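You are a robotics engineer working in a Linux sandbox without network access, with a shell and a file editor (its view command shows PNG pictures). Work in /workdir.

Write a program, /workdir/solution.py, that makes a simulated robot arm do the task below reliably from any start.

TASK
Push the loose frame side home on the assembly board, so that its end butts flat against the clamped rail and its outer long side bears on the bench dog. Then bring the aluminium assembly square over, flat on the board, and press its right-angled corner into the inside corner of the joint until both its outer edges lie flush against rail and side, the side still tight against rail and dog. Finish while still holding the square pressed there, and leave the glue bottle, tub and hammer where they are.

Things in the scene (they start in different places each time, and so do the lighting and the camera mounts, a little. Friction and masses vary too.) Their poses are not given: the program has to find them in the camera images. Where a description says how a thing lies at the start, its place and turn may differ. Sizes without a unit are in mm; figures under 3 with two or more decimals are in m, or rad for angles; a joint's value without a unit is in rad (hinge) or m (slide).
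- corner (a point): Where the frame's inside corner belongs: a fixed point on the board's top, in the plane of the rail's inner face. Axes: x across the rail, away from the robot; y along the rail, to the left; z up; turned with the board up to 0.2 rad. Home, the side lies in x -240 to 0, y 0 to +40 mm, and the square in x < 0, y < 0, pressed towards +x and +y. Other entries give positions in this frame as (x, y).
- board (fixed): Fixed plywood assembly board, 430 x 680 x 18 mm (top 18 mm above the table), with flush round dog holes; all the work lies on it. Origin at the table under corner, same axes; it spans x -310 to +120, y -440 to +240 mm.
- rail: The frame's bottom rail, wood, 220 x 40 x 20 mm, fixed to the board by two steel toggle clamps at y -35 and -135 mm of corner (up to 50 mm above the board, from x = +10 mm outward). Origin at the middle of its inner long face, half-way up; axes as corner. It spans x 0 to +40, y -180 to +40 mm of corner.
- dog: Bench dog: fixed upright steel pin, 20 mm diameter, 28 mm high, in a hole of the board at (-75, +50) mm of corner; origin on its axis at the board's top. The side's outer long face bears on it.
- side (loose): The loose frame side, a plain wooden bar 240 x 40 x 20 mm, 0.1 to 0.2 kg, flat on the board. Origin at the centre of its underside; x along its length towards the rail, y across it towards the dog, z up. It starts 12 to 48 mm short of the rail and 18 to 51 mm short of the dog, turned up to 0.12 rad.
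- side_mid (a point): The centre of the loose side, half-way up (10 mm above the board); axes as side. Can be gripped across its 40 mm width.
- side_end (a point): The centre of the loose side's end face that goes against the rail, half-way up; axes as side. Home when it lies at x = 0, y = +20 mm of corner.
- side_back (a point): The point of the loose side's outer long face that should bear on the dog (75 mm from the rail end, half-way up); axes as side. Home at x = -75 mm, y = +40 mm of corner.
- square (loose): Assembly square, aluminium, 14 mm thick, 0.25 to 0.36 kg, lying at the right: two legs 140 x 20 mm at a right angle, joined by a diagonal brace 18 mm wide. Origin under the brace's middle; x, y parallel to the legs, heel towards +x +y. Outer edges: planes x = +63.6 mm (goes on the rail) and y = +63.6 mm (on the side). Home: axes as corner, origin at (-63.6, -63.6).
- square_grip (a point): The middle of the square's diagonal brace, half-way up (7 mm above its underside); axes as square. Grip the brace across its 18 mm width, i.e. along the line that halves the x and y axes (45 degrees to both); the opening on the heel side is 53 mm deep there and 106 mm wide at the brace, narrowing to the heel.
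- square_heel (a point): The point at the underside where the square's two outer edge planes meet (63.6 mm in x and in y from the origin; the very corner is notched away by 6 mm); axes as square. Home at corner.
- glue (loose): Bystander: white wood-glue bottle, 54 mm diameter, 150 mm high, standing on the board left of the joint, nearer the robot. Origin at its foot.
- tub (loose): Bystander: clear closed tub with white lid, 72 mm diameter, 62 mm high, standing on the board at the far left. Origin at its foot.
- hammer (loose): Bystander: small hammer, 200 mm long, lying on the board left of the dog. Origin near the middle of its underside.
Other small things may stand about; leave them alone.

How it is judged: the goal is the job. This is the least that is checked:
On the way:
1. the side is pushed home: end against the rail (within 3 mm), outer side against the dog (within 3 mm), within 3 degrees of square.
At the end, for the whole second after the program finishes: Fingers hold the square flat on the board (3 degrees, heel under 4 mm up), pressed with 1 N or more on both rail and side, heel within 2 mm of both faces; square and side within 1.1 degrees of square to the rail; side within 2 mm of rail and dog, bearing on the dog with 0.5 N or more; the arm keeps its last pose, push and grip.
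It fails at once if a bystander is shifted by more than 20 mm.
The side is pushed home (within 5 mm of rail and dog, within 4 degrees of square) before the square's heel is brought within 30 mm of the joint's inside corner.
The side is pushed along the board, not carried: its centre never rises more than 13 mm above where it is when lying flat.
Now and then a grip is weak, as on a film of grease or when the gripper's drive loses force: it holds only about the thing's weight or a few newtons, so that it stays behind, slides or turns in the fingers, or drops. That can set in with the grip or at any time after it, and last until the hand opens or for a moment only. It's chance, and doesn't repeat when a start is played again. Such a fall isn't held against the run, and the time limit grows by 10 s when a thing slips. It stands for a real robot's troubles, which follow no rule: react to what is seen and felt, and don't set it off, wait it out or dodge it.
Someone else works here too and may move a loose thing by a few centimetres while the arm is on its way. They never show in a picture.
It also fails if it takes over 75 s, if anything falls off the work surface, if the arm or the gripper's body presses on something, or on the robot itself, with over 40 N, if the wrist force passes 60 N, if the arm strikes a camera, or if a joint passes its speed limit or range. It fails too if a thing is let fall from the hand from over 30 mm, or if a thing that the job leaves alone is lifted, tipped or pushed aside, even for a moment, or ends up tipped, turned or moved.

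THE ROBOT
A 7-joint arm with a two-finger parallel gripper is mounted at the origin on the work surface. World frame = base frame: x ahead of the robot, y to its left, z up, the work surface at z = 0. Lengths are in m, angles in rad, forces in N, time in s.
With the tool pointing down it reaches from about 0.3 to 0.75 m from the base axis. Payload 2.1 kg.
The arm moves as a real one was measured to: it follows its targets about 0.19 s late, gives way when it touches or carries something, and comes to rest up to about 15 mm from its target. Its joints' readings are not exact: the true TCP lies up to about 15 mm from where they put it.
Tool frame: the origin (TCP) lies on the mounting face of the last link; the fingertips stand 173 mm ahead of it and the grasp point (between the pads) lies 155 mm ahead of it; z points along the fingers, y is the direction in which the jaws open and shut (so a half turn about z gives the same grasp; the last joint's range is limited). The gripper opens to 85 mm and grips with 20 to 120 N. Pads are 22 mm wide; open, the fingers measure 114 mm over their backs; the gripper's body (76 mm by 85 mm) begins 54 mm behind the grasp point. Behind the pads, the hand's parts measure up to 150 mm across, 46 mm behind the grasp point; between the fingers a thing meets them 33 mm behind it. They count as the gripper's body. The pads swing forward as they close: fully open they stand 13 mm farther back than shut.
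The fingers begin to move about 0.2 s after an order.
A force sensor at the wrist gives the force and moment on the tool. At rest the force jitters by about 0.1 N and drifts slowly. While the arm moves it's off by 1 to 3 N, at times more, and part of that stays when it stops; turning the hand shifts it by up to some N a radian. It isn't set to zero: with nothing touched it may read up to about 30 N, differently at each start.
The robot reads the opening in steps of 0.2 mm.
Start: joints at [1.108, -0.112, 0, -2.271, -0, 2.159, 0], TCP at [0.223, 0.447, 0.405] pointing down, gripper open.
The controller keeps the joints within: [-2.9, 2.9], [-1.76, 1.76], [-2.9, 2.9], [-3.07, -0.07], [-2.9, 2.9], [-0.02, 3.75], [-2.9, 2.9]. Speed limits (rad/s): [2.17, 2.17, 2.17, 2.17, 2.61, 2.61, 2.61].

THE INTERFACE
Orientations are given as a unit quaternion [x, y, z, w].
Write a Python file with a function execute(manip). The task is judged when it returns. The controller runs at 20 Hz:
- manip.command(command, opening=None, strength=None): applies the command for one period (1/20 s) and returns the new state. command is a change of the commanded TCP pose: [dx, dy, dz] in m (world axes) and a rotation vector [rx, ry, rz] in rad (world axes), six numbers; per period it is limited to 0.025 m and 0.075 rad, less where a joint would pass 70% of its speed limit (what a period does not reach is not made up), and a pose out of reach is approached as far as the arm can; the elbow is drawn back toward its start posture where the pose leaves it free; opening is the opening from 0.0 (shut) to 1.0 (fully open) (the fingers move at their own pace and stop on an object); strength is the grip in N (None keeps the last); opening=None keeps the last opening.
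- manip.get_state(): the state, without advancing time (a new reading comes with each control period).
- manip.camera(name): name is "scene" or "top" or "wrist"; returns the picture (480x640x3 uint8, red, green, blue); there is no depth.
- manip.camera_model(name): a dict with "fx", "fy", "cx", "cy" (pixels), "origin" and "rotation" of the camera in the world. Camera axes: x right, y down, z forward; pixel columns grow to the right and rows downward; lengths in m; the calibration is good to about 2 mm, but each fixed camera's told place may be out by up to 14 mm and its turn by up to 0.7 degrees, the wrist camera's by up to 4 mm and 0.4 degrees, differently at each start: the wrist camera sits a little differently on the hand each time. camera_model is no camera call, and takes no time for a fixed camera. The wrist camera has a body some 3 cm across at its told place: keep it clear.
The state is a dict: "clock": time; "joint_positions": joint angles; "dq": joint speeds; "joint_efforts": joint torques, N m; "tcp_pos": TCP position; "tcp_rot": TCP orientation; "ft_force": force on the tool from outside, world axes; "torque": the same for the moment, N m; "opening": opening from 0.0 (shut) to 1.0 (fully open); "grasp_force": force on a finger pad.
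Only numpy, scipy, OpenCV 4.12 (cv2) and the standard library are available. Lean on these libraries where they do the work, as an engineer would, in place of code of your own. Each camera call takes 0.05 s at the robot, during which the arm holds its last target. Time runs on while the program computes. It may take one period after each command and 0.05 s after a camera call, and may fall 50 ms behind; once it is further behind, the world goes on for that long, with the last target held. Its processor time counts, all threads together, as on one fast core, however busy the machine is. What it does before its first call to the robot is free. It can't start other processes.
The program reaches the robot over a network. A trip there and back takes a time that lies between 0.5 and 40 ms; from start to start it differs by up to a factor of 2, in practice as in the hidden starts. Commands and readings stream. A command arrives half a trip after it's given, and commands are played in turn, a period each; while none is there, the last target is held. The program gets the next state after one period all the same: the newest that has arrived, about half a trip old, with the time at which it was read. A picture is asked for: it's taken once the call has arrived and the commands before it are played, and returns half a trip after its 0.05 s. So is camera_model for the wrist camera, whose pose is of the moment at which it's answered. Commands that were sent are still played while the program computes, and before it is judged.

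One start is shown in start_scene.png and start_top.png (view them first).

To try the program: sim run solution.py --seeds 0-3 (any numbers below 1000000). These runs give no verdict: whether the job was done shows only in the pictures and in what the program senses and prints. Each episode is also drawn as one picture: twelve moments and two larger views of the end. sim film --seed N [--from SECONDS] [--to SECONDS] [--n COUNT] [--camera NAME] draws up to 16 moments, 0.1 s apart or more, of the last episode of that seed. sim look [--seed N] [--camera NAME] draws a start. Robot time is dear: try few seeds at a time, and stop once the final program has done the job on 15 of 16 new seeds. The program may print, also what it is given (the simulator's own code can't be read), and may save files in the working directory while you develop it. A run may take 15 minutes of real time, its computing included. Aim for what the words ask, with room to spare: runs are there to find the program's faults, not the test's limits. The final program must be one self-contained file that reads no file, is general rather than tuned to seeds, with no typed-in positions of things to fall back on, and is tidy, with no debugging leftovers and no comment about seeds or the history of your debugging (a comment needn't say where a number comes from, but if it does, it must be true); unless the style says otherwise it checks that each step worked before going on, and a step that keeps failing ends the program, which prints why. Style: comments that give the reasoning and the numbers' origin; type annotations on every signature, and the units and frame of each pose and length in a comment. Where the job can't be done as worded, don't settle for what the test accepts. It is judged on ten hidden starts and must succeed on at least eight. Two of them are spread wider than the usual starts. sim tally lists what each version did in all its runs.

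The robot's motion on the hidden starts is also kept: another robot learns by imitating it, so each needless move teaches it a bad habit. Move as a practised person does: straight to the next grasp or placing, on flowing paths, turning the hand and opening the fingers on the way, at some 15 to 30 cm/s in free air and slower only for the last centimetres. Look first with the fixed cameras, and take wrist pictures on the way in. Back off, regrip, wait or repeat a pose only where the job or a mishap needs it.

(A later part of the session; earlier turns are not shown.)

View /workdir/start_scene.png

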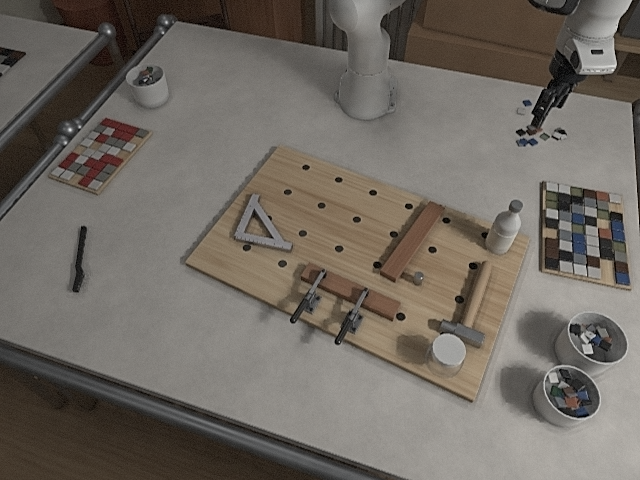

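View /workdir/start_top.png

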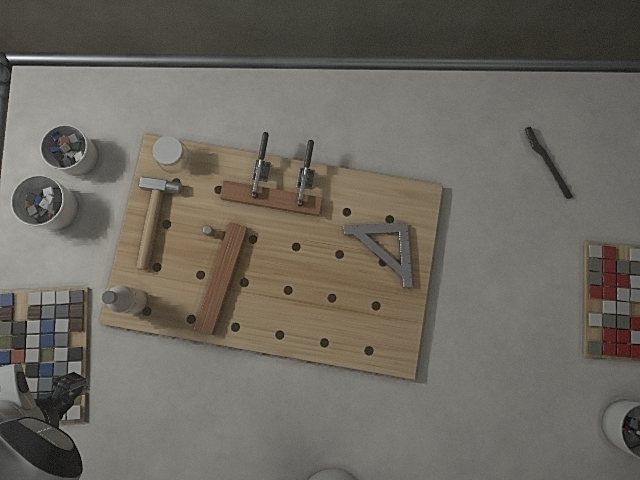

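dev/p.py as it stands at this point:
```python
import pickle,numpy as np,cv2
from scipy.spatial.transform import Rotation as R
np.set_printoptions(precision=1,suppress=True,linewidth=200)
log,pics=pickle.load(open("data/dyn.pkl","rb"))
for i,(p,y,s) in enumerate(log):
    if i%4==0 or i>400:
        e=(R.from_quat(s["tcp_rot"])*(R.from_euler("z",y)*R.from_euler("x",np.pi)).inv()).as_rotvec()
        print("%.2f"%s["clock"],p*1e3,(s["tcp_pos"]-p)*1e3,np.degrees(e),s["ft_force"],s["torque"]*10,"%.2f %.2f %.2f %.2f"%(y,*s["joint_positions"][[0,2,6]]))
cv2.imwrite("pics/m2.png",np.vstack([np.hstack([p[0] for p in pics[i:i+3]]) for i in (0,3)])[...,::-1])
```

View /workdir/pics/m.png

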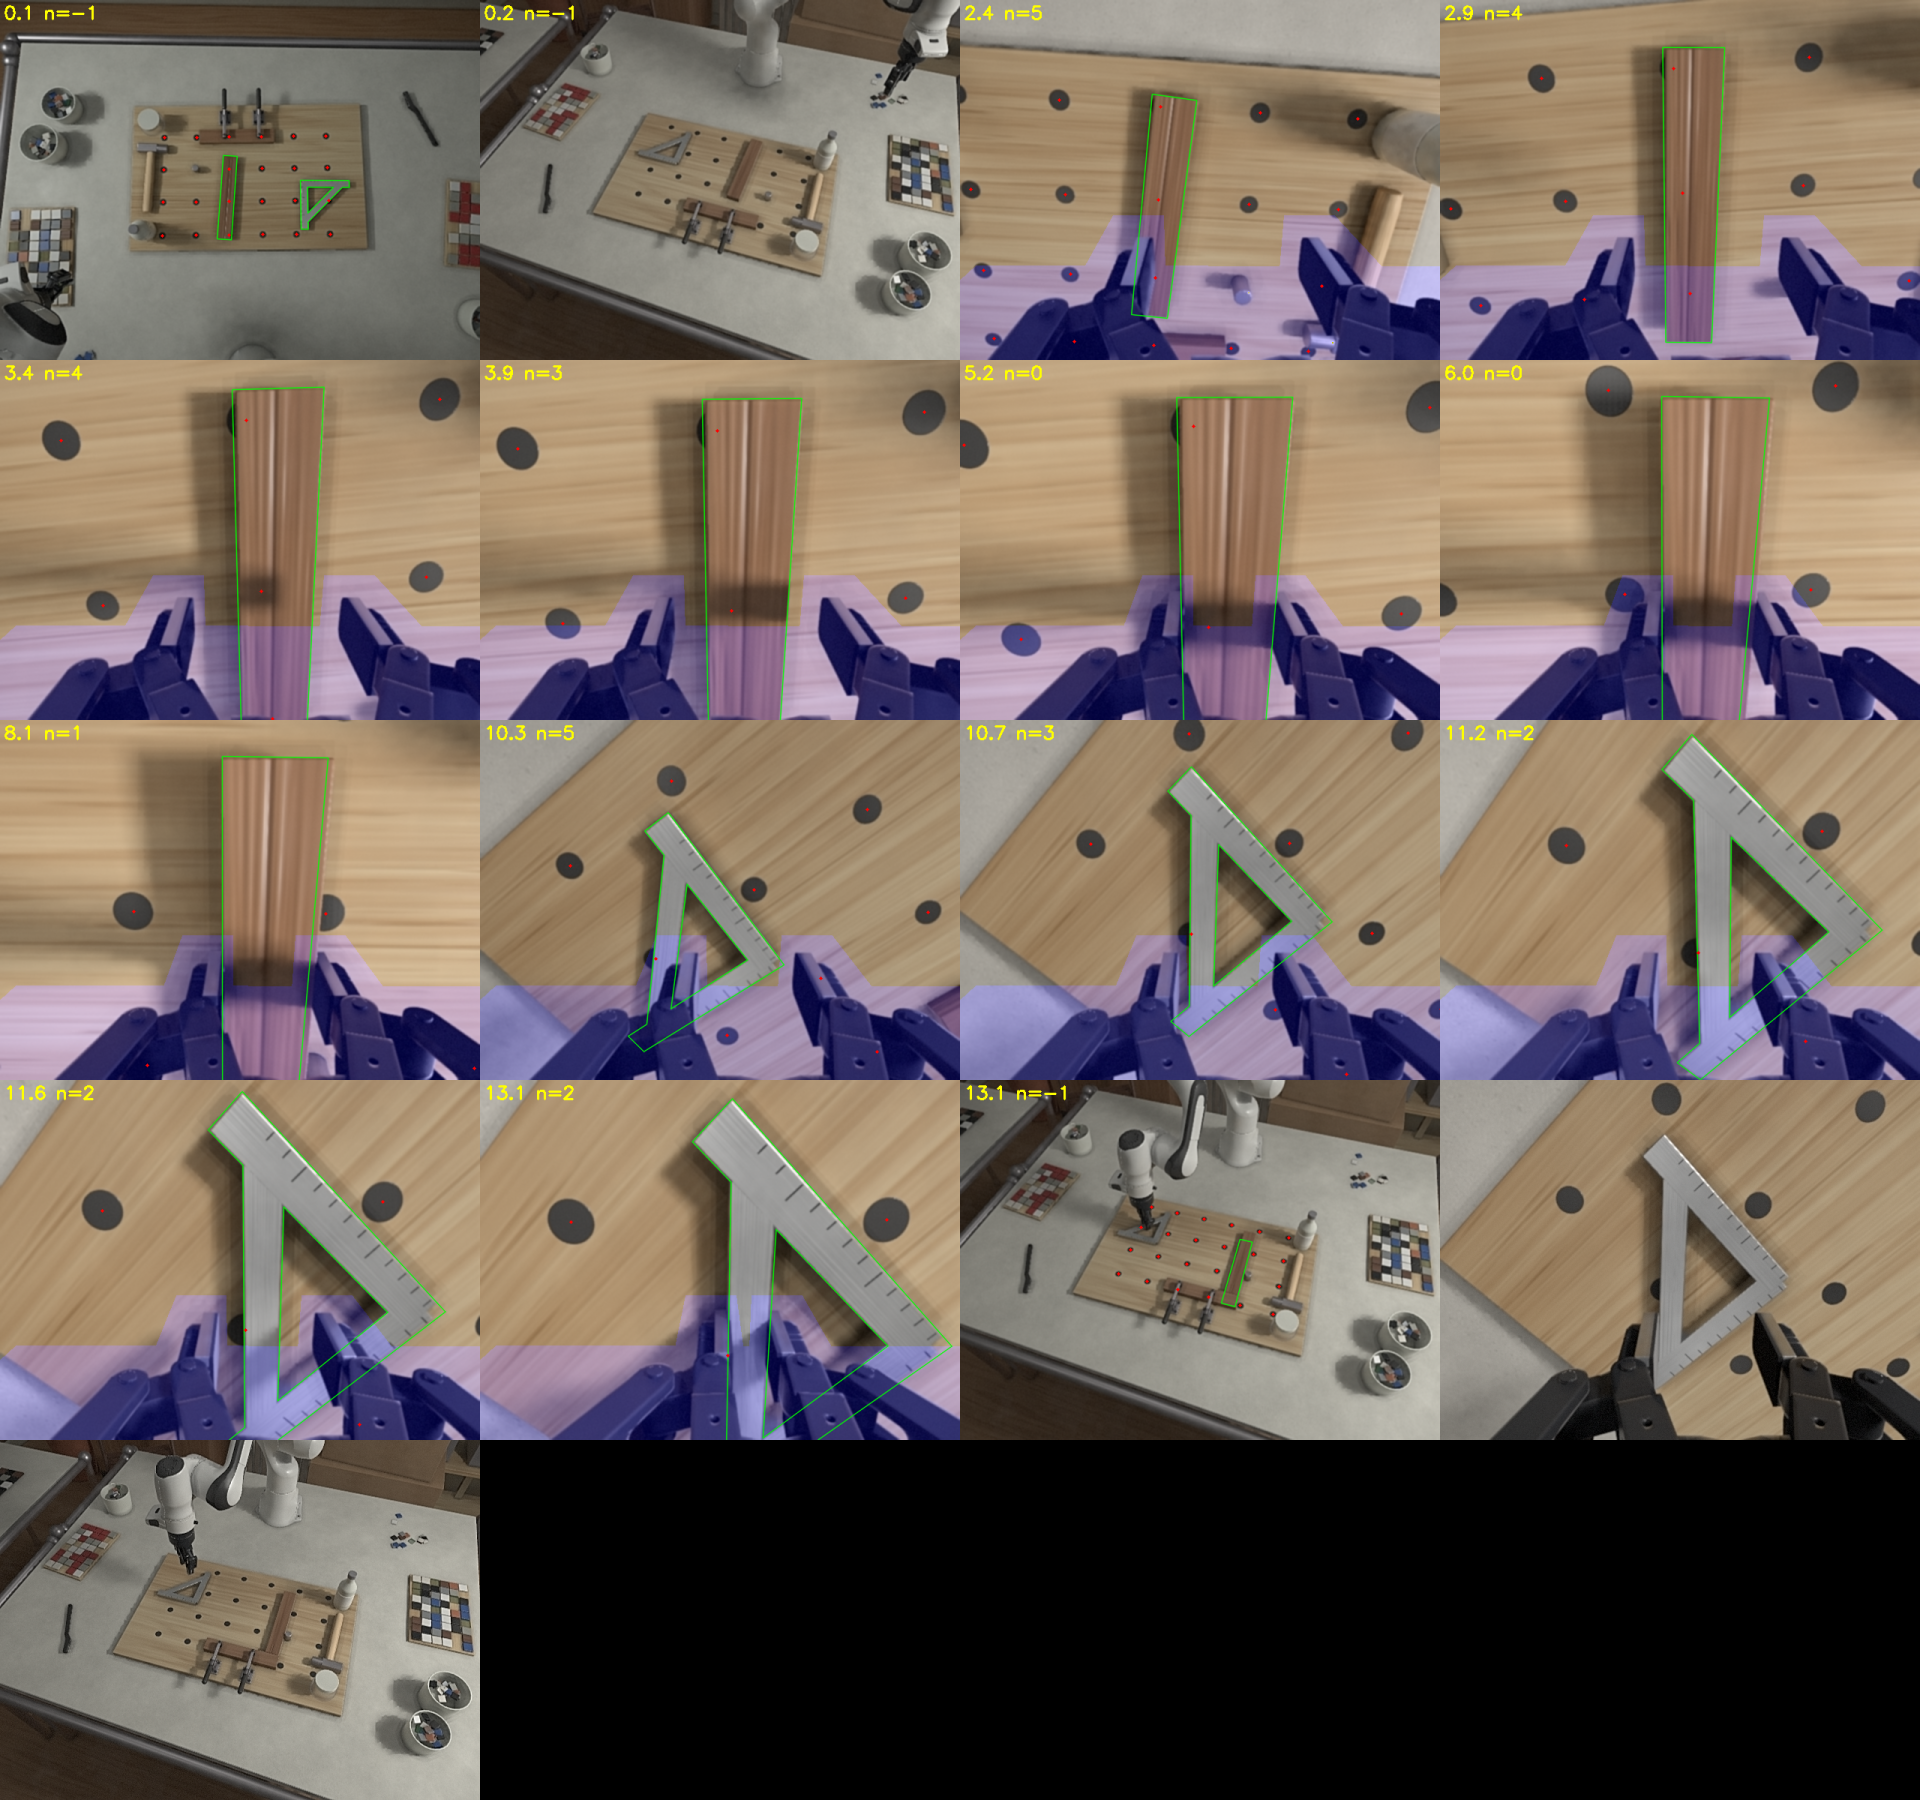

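```bash
cd /workdir; cat > dev/fit.py <<'E'
import pickle,numpy as np
from scipy.optimize import least_squares
log,pics=pickle.load(open("data/dyn.pkl","rb"))
log=[l for l in log if l[2]["clock"]<12.6]
t=np.array([l[2]["clock"] for l in log]); 
from scipy.spatial.transform import Rotation as R
C=np.array([[*l[0],l[1]*.15] for l in log]); M=np.array([[*l[2]["tcp_pos"],.15*np.arctan2(*R.from_quat(l[2]["tcp_rot"]).as_matrix()[[1,0],0])] for l in log])
# command k is given at clock t[k]-0.05
dt=.005; T=np.arange(0,12.6,dt)
def sim(c,d,w,z,b):
    u=c[np.clip(np.searchsorted(t-.05,T-d,side="right")-1,0,None)]
    u=np.interp(T-d,np.repeat(t-.05,2)+np.tile([0,.049],len(t)),np.ravel(np.c_[np.r_[c[0],c[:-1]],c]))
    x=u[0];v=0;o=[]
    for k in u:
        v+=dt*(w*w*(k-x-b*np.tanh(v/.005))-2*z*w*v); x+=v*dt;o.append(x)
    return np.interp(t,T,o)
for ax in range(4):
    r=least_squares(lambda p:sim(C[:,ax],*p)-M[:,ax],[.05,12,.9,.002],bounds=([-.05,2,.1,0],[.3,40,3,.02]))
    print(ax,r.x.round(4),"lag",r.x[0]+2*r.x[2]/r.x[1],r.fun.std()*1e3)
E
python3 dev/fit.py
```

```text
0 [1.87000e-02 1.67158e+01 1.14840e+00 7.00000e-03] lag 0.15612940100987582 3.270955639591118
1 [-0.0083  5.2255  0.5509  0.0056] lag 0.2025479911661444 1.6243964633234493
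2 [ 0.151  10.6678  0.5347  0.    ] lag 0.251253601141423 2.4257180544525756
3 [8.43000e-02 1.19792e+01 9.59200e-01 1.40000e-03] lag 0.24443712627089056 0.6919872740980327
```

```bash
cd /workdir; cat > dev/fit2.py <<'E'
# joint-space look: commanded pose error mapped to joints, against joint speed
import pickle,numpy as np
from scipy.spatial.transform import Rotation as R
np.set_printoptions(precision=3,suppress=True,linewidth=200)
A=[0,0,0,.0825,-.0825,0,.088];D=[.333,0,.316,0,.384,0,.107];AL=[0,-1,1,1,-1,1,1]
def fk(q):
    T=np.eye(4);z=[];o=[]
    for a,d,al,th in zip(A,D,AL,q):
        M=np.eye(4);M[:3,:3]=R.from_euler("XZ",[al*np.pi/2,th]).as_matrix();M[:3,3]=np.array([a,0,0])+M[:3,2]*d
        T=T@M;z.append(T[:3,2]);o.append(T[:3,3])
    z=np.array(z);o=np.array(o)
    return T,np.vstack([np.cross(z,T[:3,3]-o).T,z.T])
log,pics=pickle.load(open("data/dyn.pkl","rb"))
log=[l for l in log if l[2]["clock"]<22.9]
print(fk(log[50][2]["joint_positions"])[0][:3,3],log[50][2]["tcp_pos"])
t=np.array([l[2]["clock"] for l in log]);q=np.array([l[2]["joint_positions"] for l in log]);dq=np.array([l[2]["dq"] for l in log])
ddq=np.gradient(dq,t,axis=0); Js=[fk(x)[1] for x in q]
C=np.array([[*l[0],l[1]] for l in log])
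for d in (-.025,0,.025,.05,.075,.1):
    tt=np.repeat(t-.05,2)+np.tile([0,.049],len(t))
    c=np.array([np.interp(t-d,tt,np.ravel(np.c_[np.r_[k[0],k[:-1]],k])) for k in C.T]).T
    E=np.array([np.r_[ci[:3]-l[2]["tcp_pos"],((R.from_euler("z",ci[3])*R.from_euler("x",np.pi))*R.from_quat(l[2]["tcp_rot"]).inv()).as_rotvec()] for ci,l in zip(c,log)])
    V=np.array([J@v for J,v in zip(Js,dq)]);Ac=np.gradient(V,t,axis=0)
    mv=np.linalg.norm(V[:,:3],axis=1)>.015
    out=[]
    for ax in range(6):
        X=np.c_[V[:,ax],Ac[:,ax],np.array([J[ax] for J in Js])*np.tanh(dq/.01)]
        k=np.linalg.lstsq(X[mv],E[mv,ax],rcond=None)[0]
        print(d,ax,k[:2],k[2:]*1e3,"rms %.1f"%((X@k-E[:,ax])[mv].std()*1e3))
E
python3 dev/fit2.py
```

```text
[ 0.495 -0.002  0.391] [ 0.495 -0.002  0.391]
-0.025 0 [0.283 0.025] [ -16.605   19.883   -5.461   11.385 -149.358   -4.194    0.   ] rms 2.1
-0.025 1 [0.225 0.036] [ 3.658 -0.239  2.794 30.217 -3.971 -4.728  0.   ] rms 1.5
-0.025 2 [0.182 0.028] [   0.       7.333  -15.378    2.217 5780.25   -15.128    0.   ] rms 1.4
-0.025 3 [0.151 0.023] [  0.     -2.348   3.138 -14.411  17.54   13.05  -91.002] rms 6.2
-0.025 4 [-0.095  0.013] [  -0.       4.664  -36.843    1.529   12.821   12.839 -127.919] rms 4.2
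-0.025 5 [0.266 0.028] [  -0.988    0.       3.295   41.815    4.977 -247.814    4.439] rms 5.3
0 0 [0.262 0.022] [ -16.798   19.619   -5.536   11.07  -181.974   -4.956    0.   ] rms 2.0
0 1 [0.202 0.031] [ 3.32  -0.142  2.567 30.221 -3.947 -3.766  0.   ] rms 1.2
0 2 [0.169 0.025] [   0.       7.31    -9.762    2.144 5056.123  -12.509    0.   ] rms 1.3
0 3 [0.151 0.023] [   0.      -2.447    3.248  -14.459   17.51    12.968 -100.204] rms 6.2
0 4 [-0.096  0.013] [  -0.       4.73   -36.751    1.614   12.871   12.91  -134.084] rms 4.2
0 5 [0.243 0.022] [  -1.051    0.       3.303   39.849    4.518 -249.166    3.978] rms 4.8
0.025 0 [0.24  0.019] [ -16.864   19.13    -5.471   10.736 -209.637   -5.853    0.   ] rms 1.9
0.025 1 [0.18  0.026] [ 3.072  0.4    2.322 30.162 -2.022 -2.943  0.   ] rms 1.1
0.025 2 [0.154 0.021] [   0.       7.332   -4.906    2.156 4419.579  -10.288    0.   ] rms 1.1
0.025 3 [0.151 0.023] [   0.      -2.545    3.37   -14.501   17.485   12.886 -109.243] rms 6.2
0.025 4 [-0.096  0.013] [  -0.       4.795  -36.619    1.699   12.94    12.98  -140.022] rms 4.2
0.025 5 [0.219 0.017] [  -1.056    0.       3.295   37.794    4.352 -252.742    3.895] rms 4.5
0.05 0 [0.218 0.016] [ -16.932   18.621   -5.403   10.387 -238.452   -6.787    0.   ] rms 1.8
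0.05 1 [0.157 0.021] [ 2.814  0.965  2.068 30.1   -0.016 -2.086  0.   ] rms 0.9
0.05 2 [0.138 0.018] [   0.       7.355    0.153    2.169 3756.513   -7.974    0.   ] rms 1.1
0.05 3 [0.151 0.023] [   0.      -2.646    3.497  -14.545   17.458   12.802 -118.677] rms 6.2
0.05 4 [-0.096  0.013] [  -0.       4.861  -36.481    1.788   13.012   13.052 -146.161] rms 4.2
0.05 5 [0.194 0.012] [  -1.06     0.       3.286   35.653    4.18  -256.468    3.809] rms 4.3
0.075 0 [0.195 0.014] [ -16.888   17.91    -5.203   10.017 -262.36    -7.835    0.   ] rms 1.7
0.075 1 [0.134 0.018] [ 2.618  1.713  1.794 29.933  3.48  -1.427  0.   ] rms 0.8
0.075 2 [0.12  0.015] [   0.       7.407    4.252    2.234 3186.856   -6.102    0.   ] rms 1.0
0.075 3 [0.151 0.023] [   0.      -2.746    3.638  -14.584   17.435   12.718 -127.924] rms 6.2
0.075 4 [-0.096  0.013] [  -0.       4.925  -36.309    1.875   13.1     13.122 -152.09 ] rms 4.2
0.075 5 [0.17  0.008] [  -1.02     0.       3.265   33.342    4.216 -260.242    3.955] rms 4.2
0.1 0 [0.172 0.012] [ -16.842   17.169   -4.993    9.631 -287.264   -8.926    0.   ] rms 1.7
0.1 1 [0.111 0.014] [ 2.414  2.492  1.509 29.759  7.121 -0.74   0.   ] rms 0.8
0.1 2 [0.102 0.012] [   0.       7.461    8.522    2.302 2593.462   -4.153    0.   ] rms 0.9
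0.1 3 [0.151 0.023] [   0.      -2.851    3.784  -14.623   17.411   12.631 -137.572] rms 6.3
0.1 4 [-0.096  0.013] [  -0.       4.99   -36.129    1.966   13.192   13.194 -158.221] rms 4.3
0.1 5 [0.145 0.004] [  -0.978    0.       3.244   30.935    4.254 -264.173    4.108] rms 4.1
```

```bash
cd /workdir; cat > dev/tune.py <<'E'
import numpy as np, itertools
rng=np.random.default_rng(0); N=200
d=rng.uniform(.055,.095,N); c1=rng.uniform(.11,.19,N); c2=rng.uniform(.011,.02,N); b=rng.uniform(.002,.007,N); x0=rng.uniform(-1,1,N)*b
def run(kp,ki,kd,cl,ff,A,T,prof):
    dt=.0125; x=np.zeros(N);v=np.zeros(N); u=x0.copy(); U=[u]*12; aim=0;A_=[0]*12; m=mv=0; le=np.zeros(N); lde=np.zeros(N); sl=0; X=[]
    for k in range(int((T+1.0)*20)):
        s=min((k+1)/20/T,1); na=A*prof(s); pl=na-aim
        e=m-x; ns=np.clip(sl+pl,-ff,ff); de=(e-le)/.05
        mvv=pl+ns-sl+kp*(e-le)+ki*.05*np.clip(e,-cl,cl)+kd*(de-lde); sl=ns; le=e; lde=de
        for j in range(4):
            U.append(U[-1]+mvv/4); A_.append(A_[-1]+pl/4)
            uu=np.array(U[-12:])[-1-np.round(d/dt).astype(int),np.arange(N)]
            f=uu-x-c1*v; nv=v+dt*f/c2; fr=dt*b/c2; v=np.sign(nv)*np.maximum(abs(nv)-fr,0); x=x+v*dt
            mv+=dt*(A_[-7]-m-.14*mv)/.016; m+=mv*dt
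        aim=na; X.append(x)
    X=np.array(X); n=int((T+.35)*20)
    return np.percentile(abs(X[n:]-A).max(0),90)*1e3
cos=lambda s:(1-np.cos(np.pi*s))/2; mj=lambda s:s**3*(10-15*s+6*s*s)
res=[]
for p in itertools.product((0,.3,.6,1),(1.5,3,5),(0,.08,.16),(.003,.008),(0,.003)):
    r=[run(*p,A,T,cos) for A,T in((.3,1.8),(.09,.9),(.02,.6),(.006,.3))]
    res.append((sum(r),p,np.round(r,1)))
for r in sorted(res,key=lambda r:r[0])[:14]: print(r)
print([r for r in res if r[1][2]==0 and r[0]<1.5*min(q[0] for q in res)][:8])
E
time python3 dev/tune.py
```

```text
(np.float64(12.978721932509734), (1, 1.5, 0.16, 0.003, 0), array([4.4, 3.8, 1.9, 2.9]))
(np.float64(13.494367732800129), (1, 1.5, 0.16, 0.003, 0.003), array([5.2, 4.3, 2.4, 1.6]))
(np.float64(13.663020661637203), (1, 1.5, 0.16, 0.008, 0), array([5.2, 4.1, 1.6, 2.8]))
(np.float64(13.90887704747129), (1, 1.5, 0.16, 0.008, 0.003), array([5.6, 4.5, 2.3, 1.6]))
(np.float64(13.972524818261364), (0.6, 1.5, 0.16, 0.003, 0.003), array([5.4, 4.2, 2.3, 2. ]))
(np.float64(14.01020762913945), (1, 1.5, 0.08, 0.003, 0), array([4.7, 3.7, 1.8, 3.8]))
(np.float64(14.132456407923046), (1, 1.5, 0.08, 0.003, 0.003), array([5.4, 4.6, 2.2, 1.9]))
(np.float64(14.414269359311565), (0.6, 1.5, 0.16, 0.003, 0), array([4.4, 3.4, 2.8, 3.8]))
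(np.float64(14.636652069644143), (1, 1.5, 0.08, 0.008, 0.003), array([5.9, 4.7, 2.2, 1.9]))
(np.float64(14.718771380422435), (1, 3, 0.16, 0.003, 0), array([6.1, 4.7, 1.5, 2.4]))
(np.float64(14.738058358556689), (1, 1.5, 0.08, 0.008, 0), array([5.5, 4. , 1.5, 3.7]))
(np.float64(14.91135514035757), (1, 3, 0.16, 0.003, 0.003), array([6.3, 5.1, 2.2, 1.4]))
(np.float64(14.970916254342537), (0.3, 1.5, 0.16, 0.003, 0.003), array([5.4, 4.4, 2.6, 2.6]))
(np.float64(14.980428259845269), (0.6, 1.5, 0.16, 0.008, 0.003), array([6.3, 4.4, 2.3, 2. ]))
[(np.float64(19.393669734152656), (0.3, 1.5, 0, 0.003, 0), array([5.8, 4.1, 3.4, 6. ])), (np.float64(19.092321503192963), (0.3, 1.5, 0, 0.003, 0.003), array([6.9, 5.4, 2.4, 4.4])), (np.float64(17.462894121657225), (0.6, 1.5, 0, 0.003, 0), array([5.5, 4.3, 2.1, 5.7])), (np.float64(17.79873601414394), (0.6, 1.5, 0, 0.003, 0.003), array([6.3, 5.6, 2.3, 3.6])), (np.float64(19.18513250901618), (0.6, 1.5, 0, 0.008, 0.003), array([7.3, 5.9, 2.3, 3.6])), (np.float64(16.176147103954968), (1, 1.5, 0, 0.003, 0), array([4.9, 4.3, 2.1, 4.8])), (np.float64(16.345356080533342), (1, 1.5, 0, 0.003, 0.003), array([5.7, 5.4, 2.4, 2.7])), (np.float64(17.4692824637506), (1, 1.5, 0, 0.008, 0), array([5.8, 4.5, 2.4, 4.8]))]

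real	0m2.226s
user	0m2.489s
sys	0m0.028s
```

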